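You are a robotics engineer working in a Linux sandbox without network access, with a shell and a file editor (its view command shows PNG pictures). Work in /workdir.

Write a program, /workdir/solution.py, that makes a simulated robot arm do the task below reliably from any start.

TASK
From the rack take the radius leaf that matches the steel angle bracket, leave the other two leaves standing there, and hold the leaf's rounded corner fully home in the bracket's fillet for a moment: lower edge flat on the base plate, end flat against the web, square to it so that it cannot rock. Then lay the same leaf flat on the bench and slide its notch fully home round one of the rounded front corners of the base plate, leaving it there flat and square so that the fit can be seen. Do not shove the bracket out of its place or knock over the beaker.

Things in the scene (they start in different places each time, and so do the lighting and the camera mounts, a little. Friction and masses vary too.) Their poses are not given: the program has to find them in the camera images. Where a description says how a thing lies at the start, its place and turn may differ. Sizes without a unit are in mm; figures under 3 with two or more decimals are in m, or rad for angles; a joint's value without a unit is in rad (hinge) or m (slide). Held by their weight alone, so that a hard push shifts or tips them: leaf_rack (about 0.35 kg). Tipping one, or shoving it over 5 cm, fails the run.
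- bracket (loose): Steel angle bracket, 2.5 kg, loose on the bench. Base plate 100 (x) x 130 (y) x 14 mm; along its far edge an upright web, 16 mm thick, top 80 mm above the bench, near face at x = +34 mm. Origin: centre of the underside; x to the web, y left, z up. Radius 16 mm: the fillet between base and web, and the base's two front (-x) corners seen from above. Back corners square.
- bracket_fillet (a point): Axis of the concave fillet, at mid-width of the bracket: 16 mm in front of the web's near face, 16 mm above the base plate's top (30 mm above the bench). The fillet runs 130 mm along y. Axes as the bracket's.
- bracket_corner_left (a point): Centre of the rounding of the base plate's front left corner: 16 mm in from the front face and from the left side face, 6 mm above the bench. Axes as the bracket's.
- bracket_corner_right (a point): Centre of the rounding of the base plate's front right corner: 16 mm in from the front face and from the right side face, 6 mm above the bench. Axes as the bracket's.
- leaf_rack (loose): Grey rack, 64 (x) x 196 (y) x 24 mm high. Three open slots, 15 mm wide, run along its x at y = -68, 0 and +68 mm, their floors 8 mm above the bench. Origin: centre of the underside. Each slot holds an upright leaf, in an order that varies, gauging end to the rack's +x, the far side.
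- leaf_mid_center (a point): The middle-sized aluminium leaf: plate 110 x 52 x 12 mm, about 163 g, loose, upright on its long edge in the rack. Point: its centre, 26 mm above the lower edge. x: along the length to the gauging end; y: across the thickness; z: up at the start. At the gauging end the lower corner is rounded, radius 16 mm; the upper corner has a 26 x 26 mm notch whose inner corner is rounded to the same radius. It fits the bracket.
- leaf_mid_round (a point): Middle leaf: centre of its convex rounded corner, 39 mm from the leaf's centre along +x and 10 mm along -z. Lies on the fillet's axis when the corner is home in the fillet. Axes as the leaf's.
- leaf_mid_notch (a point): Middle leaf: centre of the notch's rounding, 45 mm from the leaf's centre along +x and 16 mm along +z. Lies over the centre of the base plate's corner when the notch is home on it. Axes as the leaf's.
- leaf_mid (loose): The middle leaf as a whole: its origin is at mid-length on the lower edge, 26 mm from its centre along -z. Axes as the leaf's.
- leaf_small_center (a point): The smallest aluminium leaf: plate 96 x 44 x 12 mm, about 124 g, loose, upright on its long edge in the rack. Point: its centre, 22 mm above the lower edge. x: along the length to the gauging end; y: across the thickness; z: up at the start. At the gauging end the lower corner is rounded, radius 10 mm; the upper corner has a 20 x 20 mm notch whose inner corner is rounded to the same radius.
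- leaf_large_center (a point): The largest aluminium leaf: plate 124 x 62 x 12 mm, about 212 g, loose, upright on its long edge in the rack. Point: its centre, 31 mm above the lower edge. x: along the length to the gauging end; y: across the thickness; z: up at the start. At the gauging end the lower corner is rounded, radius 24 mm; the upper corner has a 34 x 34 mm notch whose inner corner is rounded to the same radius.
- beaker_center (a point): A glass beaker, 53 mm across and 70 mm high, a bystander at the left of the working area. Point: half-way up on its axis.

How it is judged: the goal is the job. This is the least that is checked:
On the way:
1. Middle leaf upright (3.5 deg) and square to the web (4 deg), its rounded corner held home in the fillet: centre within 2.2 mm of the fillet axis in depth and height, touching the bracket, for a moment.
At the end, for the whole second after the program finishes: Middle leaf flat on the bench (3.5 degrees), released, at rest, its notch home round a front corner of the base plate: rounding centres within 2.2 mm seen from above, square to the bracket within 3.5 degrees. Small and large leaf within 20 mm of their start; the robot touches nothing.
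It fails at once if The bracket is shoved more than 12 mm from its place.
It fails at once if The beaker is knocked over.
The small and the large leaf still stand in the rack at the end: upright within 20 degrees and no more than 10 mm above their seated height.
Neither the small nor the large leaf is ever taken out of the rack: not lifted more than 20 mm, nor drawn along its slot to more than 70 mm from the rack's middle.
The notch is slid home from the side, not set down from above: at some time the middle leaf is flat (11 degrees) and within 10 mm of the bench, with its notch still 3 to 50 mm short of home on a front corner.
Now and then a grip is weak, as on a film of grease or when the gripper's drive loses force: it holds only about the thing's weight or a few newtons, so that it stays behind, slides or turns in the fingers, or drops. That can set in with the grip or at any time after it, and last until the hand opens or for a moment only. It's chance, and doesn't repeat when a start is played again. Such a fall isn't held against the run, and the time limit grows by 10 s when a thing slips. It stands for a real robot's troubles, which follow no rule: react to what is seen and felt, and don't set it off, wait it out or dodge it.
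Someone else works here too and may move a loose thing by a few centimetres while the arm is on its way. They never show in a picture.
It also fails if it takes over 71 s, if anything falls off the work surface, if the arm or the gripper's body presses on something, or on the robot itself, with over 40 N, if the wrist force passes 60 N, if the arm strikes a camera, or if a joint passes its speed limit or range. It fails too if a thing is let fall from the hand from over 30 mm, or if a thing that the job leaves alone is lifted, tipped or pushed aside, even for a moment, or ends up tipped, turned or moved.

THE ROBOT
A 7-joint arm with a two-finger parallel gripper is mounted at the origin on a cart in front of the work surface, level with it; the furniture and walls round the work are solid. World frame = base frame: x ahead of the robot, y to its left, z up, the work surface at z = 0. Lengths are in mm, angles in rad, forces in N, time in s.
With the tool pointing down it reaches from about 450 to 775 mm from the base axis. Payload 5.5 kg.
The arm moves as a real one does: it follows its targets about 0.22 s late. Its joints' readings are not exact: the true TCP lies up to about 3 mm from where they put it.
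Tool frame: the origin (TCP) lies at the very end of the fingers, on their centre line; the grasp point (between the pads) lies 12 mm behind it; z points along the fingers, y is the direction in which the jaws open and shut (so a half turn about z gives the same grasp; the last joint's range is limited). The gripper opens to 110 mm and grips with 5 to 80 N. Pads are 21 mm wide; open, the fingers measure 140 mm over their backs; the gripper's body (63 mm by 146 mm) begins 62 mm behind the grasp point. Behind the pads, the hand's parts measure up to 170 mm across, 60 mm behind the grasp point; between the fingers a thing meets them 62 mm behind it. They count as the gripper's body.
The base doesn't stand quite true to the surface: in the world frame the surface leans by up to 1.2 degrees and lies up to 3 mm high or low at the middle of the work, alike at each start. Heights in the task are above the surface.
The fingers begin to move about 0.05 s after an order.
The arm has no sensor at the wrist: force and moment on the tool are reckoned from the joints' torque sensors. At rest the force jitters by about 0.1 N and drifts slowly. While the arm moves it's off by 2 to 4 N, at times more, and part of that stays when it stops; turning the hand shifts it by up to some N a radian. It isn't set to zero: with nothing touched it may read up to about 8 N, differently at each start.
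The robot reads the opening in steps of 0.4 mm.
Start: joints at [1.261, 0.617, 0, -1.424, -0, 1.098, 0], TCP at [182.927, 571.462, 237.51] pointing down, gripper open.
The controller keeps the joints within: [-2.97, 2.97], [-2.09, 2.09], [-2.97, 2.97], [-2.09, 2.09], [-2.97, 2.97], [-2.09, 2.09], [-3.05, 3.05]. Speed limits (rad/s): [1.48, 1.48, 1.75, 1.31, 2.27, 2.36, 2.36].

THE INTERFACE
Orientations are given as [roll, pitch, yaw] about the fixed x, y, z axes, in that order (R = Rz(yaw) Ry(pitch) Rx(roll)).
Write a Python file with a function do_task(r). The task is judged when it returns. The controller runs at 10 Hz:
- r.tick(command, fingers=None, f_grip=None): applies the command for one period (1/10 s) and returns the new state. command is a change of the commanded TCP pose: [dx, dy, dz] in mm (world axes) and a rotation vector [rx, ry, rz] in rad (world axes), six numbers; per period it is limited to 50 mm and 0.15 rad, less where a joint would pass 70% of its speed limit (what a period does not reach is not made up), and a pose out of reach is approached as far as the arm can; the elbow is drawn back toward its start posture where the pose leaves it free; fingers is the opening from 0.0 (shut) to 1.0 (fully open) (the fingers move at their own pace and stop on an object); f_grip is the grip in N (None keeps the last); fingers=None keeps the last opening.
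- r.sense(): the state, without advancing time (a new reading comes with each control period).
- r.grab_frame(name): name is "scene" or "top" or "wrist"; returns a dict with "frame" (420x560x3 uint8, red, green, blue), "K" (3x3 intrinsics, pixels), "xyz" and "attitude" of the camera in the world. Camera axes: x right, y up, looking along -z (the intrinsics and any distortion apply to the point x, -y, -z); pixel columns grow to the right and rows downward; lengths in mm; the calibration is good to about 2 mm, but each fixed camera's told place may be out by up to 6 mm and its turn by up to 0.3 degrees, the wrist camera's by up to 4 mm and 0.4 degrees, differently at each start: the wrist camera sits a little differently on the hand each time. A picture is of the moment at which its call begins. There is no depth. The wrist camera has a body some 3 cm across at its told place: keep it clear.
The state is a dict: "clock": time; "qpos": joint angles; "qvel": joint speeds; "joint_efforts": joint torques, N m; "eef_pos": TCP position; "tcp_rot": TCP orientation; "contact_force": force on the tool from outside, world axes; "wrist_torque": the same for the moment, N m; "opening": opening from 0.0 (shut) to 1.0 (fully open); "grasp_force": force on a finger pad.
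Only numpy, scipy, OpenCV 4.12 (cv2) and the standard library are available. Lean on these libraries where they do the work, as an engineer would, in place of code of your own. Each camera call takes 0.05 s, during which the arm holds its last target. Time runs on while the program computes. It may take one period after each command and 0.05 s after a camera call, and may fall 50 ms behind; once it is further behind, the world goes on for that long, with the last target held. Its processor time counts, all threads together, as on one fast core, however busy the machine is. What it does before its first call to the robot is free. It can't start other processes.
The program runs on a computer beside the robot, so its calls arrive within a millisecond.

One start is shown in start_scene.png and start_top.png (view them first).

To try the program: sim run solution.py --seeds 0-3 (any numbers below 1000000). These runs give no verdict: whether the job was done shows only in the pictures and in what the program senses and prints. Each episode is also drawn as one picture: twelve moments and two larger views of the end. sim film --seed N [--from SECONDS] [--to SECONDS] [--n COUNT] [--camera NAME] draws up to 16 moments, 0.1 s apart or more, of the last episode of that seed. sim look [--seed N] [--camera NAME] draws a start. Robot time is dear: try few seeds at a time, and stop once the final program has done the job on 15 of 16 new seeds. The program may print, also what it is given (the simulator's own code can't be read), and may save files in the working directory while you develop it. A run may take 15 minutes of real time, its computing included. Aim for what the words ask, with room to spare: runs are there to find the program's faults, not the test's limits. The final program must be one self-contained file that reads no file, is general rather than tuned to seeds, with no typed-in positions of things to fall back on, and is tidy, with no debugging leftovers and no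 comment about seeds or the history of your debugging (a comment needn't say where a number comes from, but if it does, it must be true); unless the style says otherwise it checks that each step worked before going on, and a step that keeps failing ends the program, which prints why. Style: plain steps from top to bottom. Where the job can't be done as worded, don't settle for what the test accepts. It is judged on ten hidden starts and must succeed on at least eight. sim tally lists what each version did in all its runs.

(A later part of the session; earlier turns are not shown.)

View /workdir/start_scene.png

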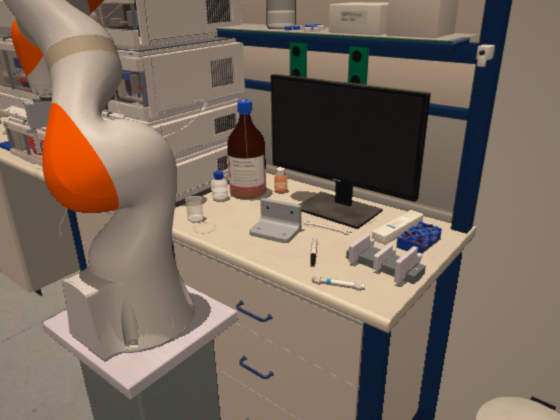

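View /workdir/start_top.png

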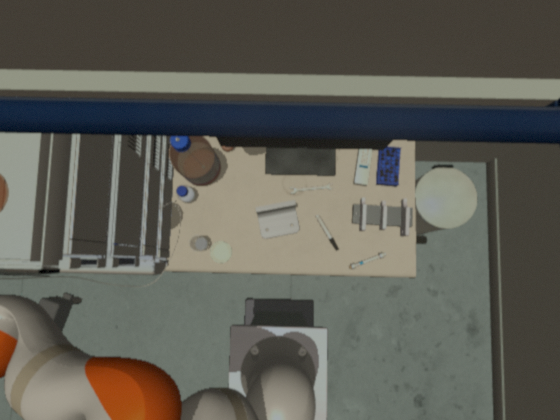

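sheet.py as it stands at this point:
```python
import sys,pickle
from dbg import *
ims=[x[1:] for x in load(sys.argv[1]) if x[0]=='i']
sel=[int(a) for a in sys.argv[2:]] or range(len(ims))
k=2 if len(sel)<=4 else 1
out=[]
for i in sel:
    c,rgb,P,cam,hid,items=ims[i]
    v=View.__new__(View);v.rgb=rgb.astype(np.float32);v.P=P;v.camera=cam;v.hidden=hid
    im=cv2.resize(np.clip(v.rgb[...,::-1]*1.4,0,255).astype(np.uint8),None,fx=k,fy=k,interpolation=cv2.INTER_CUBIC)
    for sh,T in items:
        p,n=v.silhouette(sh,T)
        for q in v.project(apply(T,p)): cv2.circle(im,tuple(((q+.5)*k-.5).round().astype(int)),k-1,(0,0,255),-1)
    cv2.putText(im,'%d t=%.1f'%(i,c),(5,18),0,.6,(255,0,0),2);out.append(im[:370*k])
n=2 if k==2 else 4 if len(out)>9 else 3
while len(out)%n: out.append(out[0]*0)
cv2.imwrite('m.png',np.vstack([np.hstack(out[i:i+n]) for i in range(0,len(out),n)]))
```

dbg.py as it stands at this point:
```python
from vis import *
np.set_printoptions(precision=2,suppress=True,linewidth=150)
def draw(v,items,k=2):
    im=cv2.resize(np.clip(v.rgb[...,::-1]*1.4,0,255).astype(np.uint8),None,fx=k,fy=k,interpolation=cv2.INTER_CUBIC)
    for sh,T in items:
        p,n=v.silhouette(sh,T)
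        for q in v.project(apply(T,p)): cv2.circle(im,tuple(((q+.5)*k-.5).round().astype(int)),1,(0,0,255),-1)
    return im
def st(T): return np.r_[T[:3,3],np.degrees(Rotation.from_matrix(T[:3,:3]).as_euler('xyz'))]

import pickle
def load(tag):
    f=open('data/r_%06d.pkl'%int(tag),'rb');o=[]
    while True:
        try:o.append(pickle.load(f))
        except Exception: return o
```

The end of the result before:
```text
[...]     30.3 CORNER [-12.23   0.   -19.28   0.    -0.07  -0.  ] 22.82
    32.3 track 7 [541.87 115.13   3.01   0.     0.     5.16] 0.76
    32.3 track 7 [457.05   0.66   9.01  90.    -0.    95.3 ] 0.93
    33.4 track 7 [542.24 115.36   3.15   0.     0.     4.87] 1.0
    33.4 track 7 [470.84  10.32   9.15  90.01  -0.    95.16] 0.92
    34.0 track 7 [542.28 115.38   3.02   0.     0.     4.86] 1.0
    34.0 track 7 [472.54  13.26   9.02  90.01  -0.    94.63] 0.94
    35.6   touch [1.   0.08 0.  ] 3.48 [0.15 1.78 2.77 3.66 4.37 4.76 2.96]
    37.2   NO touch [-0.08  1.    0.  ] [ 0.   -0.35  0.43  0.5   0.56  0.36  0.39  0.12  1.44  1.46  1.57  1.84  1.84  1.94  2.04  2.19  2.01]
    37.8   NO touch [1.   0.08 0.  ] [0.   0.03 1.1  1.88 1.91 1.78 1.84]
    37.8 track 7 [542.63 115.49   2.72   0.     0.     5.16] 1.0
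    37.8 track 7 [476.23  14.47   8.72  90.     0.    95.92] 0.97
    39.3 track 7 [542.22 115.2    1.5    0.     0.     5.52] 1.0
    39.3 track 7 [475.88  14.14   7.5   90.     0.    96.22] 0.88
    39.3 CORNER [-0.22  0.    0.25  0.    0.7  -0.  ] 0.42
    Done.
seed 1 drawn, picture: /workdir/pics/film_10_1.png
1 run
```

View /workdir/pics/film_10_1.png

```bash
cd /workdir; sim film --seed 1 --from 26.3 --to 29.3 --n 16 --camera wrist; python3 sheet.py 19654 17 21 25 29;  python3 -c "
from dbg import *
for x in load(19654):
    if x[0]=='t' and 31.5<x[4]['clock']<38.5: s=x[4];print(round(s['clock'],2),s['eef_pos'],round(s['opening']*110,1),s['contact_force'],round(s['grasp_force'],1))
"
```

View /workdir/m.png

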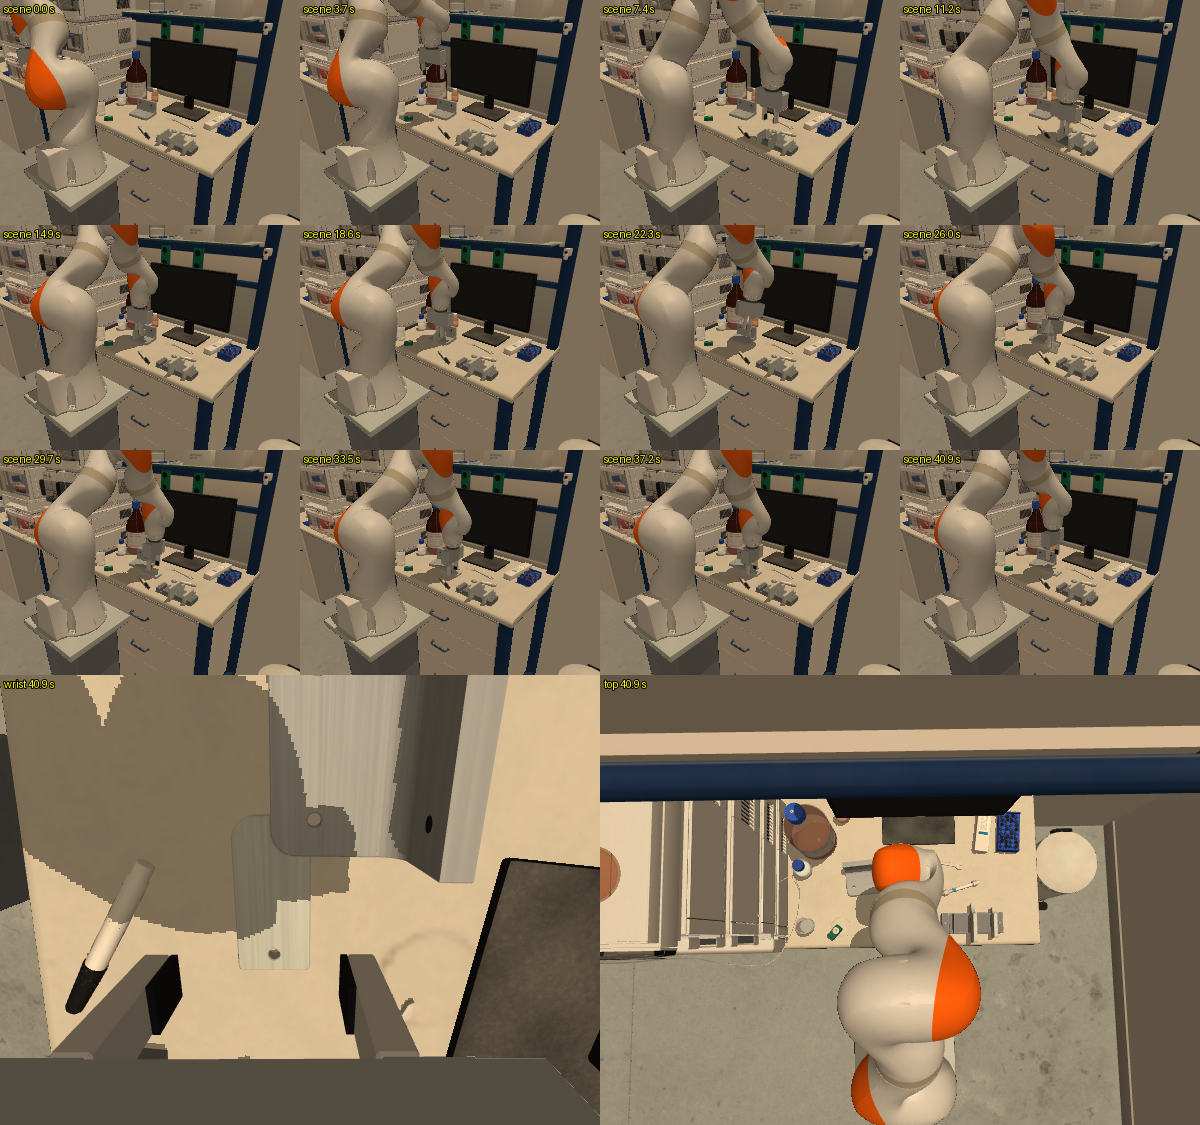

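```text
picture: /workdir/pics/part_2_1.png
31.54 [483.36  -6.98  10.68] 71.9 [ 1.38 -2.44 -1.34] 0.0
31.64 [483.3   -6.99   7.99] 71.9 [ 0.56 -1.71 -0.86] 0.0
31.74 [483.31  -6.99   6.82] 71.9 [ 0.41 -1.65 -0.85] 0.0
31.84 [483.33  -6.99   6.34] 71.9 [ 0.21 -1.54 -0.76] 0.0
31.94 [483.33  -6.99   6.16] 71.9 [ 0.2  -1.3  -0.97] 0.0
32.04 [483.34  -6.99   6.09] 62.9 [ 0.31 -1.34 -0.73] 0.0
32.14 [483.34  -6.99   6.07] 51.8 [ 0.07 -1.3   0.05] 15.0
32.24 [483.34  -6.99   6.07] 51.8 [-0.08 -1.39  0.59] 15.0
32.39 [483.34  -6.98   6.07] 51.8 [-0.62 -1.67  1.07] 15.0
32.49 [483.69  -6.77   6.08] 51.8 [-0.82 -1.57  0.65] 15.0
32.59 [484.71  -6.08   6.09] 51.8 [-1.1  -2.14 -0.58] 15.0
32.69 [486.55  -4.84   6.11] 51.8 [-0.59 -2.01 -1.53] 15.0
32.79 [488.92  -3.21   6.14] 51.8 [-0.34 -1.57 -2.47] 15.0
32.89 [491.52  -1.41   6.2 ] 51.8 [ 0.35 -1.98 -2.61] 15.0
32.99 [493.88   0.25   6.25] 51.8 [ 0.49 -1.79 -2.09] 15.0
33.09 [495.61   1.48   6.29] 51.8 [ 0.09 -1.93 -2.52] 15.0
33.19 [496.56   2.15   6.32] 51.8 [ 0.08 -1.93 -2.27] 15.0
33.29 [496.96   2.44   6.33] 51.8 [ 0.05 -2.05 -2.21] 15.0
33.39 [497.12   2.55   6.33] 51.8 [ 0.12 -2.28 -2.25] 15.0
33.54 [497.23   2.65   6.33] 51.8 [-0.31 -2.3  -2.27] 15.0
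33.64 [497.8    3.52   6.32] 51.8 [-0.01 -2.47 -2.3 ] 15.0
33.74 [498.4    4.46   6.31] 51.8 [ 0.36 -2.1  -2.7 ] 15.0
33.84 [498.68   4.9    6.3 ] 51.8 [ 0.22 -1.85 -2.71] 15.0
33.94 [498.78   5.08   6.3 ] 51.8 [ 0.19 -2.03 -2.92] 15.0
34.09 [498.86   5.16   6.3 ] 51.8 [ 0.22 -2.39 -2.29] 15.0
34.19 [498.97   5.19   6.3 ] 51.8 [ 0.28 -2.18 -2.25] 15.0
34.29 [499.2    5.21   6.3 ] 51.8 [ 0.25 -2.34 -1.97] 15.0
34.39 [499.47   5.24   6.31] 51.8 [-0.03 -2.37 -1.73] 15.0
34.49 [499.75   5.26   6.31] 51.8 [-0.07 -2.6  -1.59] 15.0
34.59 [500.04   5.29   6.31] 51.8 [-0.03 -2.38 -1.29] 15.0
34.69 [500.34   5.31   6.31] 51.8 [-0.15 -2.31 -1.24] 15.0
34.79 [500.64   5.34   6.31] 51.8 [ 0.04 -2.43 -1.31] 15.0
34.89 [500.94   5.36   6.32] 51.8 [ 0.1  -2.36 -1.28] 15.0
34.99 [501.24   5.39   6.32] 51.8 [ 0.08 -2.45 -0.81] 15.0
35.09 [501.44   5.4    6.31] 51.8 [-1.55 -2.59  0.14] 15.0
35.19 [501.63   5.42   6.28] 51.8 [-2.55 -2.52  0.44] 15.0
35.29 [501.83   5.44   6.26] 51.8 [-3.43 -2.65  0.24] 15.0
35.39 [502.06   5.46   6.24] 51.8 [-4.12 -2.88 -0.02] 15.0
35.49 [502.27   5.47   6.22] 51.8 [-4.5  -2.98  0.11] 15.0
35.59 [502.24   5.47   6.22] 51.8 [-2.72 -2.71 -1.43] 15.0
35.69 [502.09   5.49   6.25] 51.8 [-2.13 -2.3  -1.17] 15.0
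35.79 [501.98   5.56   6.26] 51.8 [-2.32 -3.11 -0.83] 15.0
35.89 [501.9    5.74   6.26] 51.8 [-2.42 -3.19 -0.82] 15.0
35.99 [501.86   5.99   6.26] 51.8 [-2.29 -3.23 -0.58] 15.0
36.09 [501.83   6.28   6.26] 51.8 [-2.31 -3.04 -0.91] 15.0
36.19 [501.8    6.58   6.26] 51.8 [-2.41 -3.07 -0.73] 15.0
36.29 [501.77   6.87   6.26] 51.8 [-2.53 -2.81 -0.51] 15.0
36.39 [501.72   7.13   6.26] 51.8 [-2.63 -4.15 -0.19] 15.0
36.49 [501.7    7.41   6.26] 51.8 [-2.68 -4.17 -0.34] 15.0
36.59 [501.67   7.7    6.26] 51.8 [-2.48 -4.27 -0.66] 15.0
36.69 [501.64   8.     6.26] 51.8 [-2.41 -4.53 -0.44] 15.0
36.79 [501.61   8.3    6.26] 51.8 [-2.42 -4.53 -0.5 ] 15.0
36.89 [501.58   8.6    6.26] 51.8 [-2.71 -4.66 -0.4 ] 15.0
36.99 [501.55   8.9    6.26] 51.8 [-2.48 -4.74 -0.35] 15.0
37.09 [501.52   9.2    6.25] 51.8 [-2.47 -4.88 -0.06] 15.0
37.19 [501.5    9.49   6.25] 51.8 [-2.4  -4.7  -0.46] 15.0
37.29 [501.47   9.79   6.26] 51.8 [-2.44 -4.65 -0.35] 15.0
37.39 [501.47   9.99   6.24] 51.8 [-3.52 -4.6  -0.39] 15.0
37.49 [501.58  10.09   6.21] 51.8 [-4.29 -4.67 -0.28] 15.0
37.59 [501.82  10.13   6.2 ] 51.8 [-4.32 -4.7  -0.43] 15.0
37.69 [502.1   10.17   6.2 ] 51.8 [-4.18 -4.85 -0.66] 15.0
37.79 [502.38  10.2    6.2 ] 51.8 [-4.25 -4.74 -0.54] 15.0
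37.94 [503.15  10.33   6.27] 60.7 [ 0.86 -1.85 -0.77] 0.0
38.04 [503.45  10.39   6.33] 70.7 [ 0.62 -1.94 -1.15] 0.0
38.14 [503.51  10.39   6.34] 71.9 [ 0.71 -1.98 -1.04] 0.0
38.24 [503.53  10.4    6.33] 71.9 [ 0.81 -1.96 -1.25] 0.0
38.34 [503.52  10.41   6.46] 71.9 [ 0.87 -2.17 -1.76] 0.0
38.44 [503.46  10.4    8.5 ] 71.9 [ 1.07 -2.45 -2.79] 0.0
Traceback (most recent call last):
  File "/workdir/sheet.py", line 8, in <module>
    c,rgb,P,cam,hid,items=ims[i]
                          ~~~^^^
IndexError: list index out of range
```

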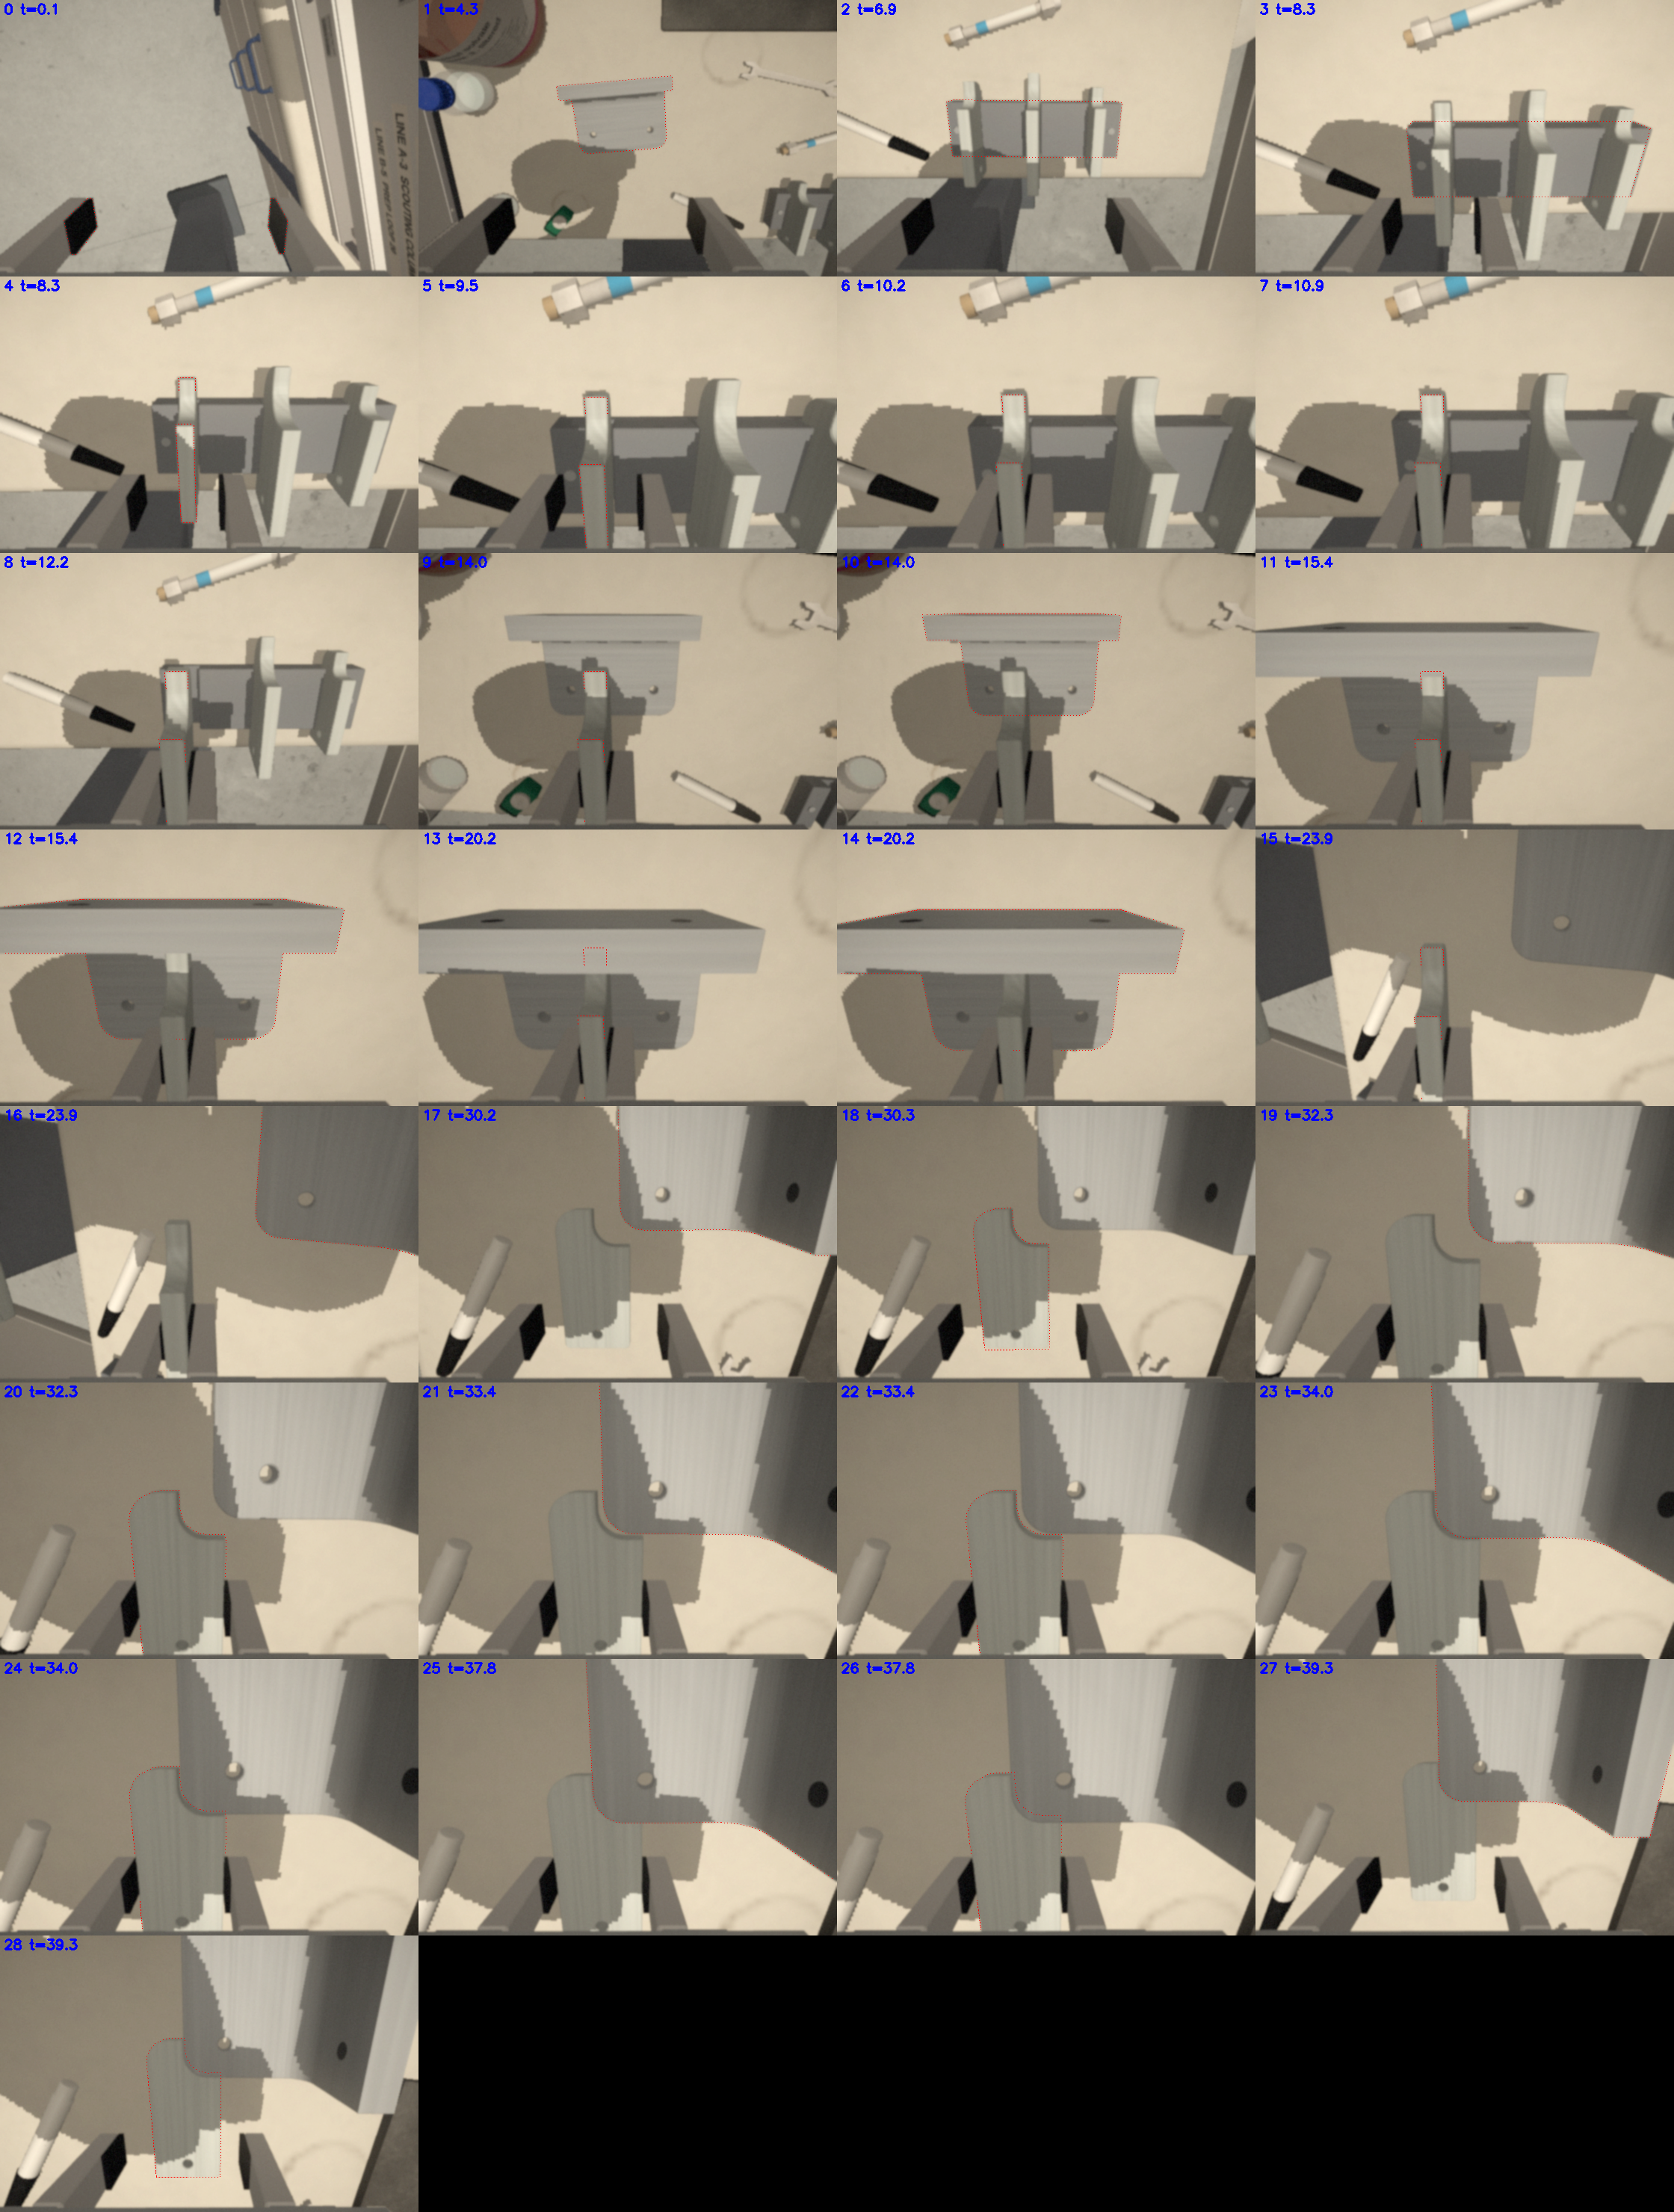

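View /workdir/pics/part_2_1.png

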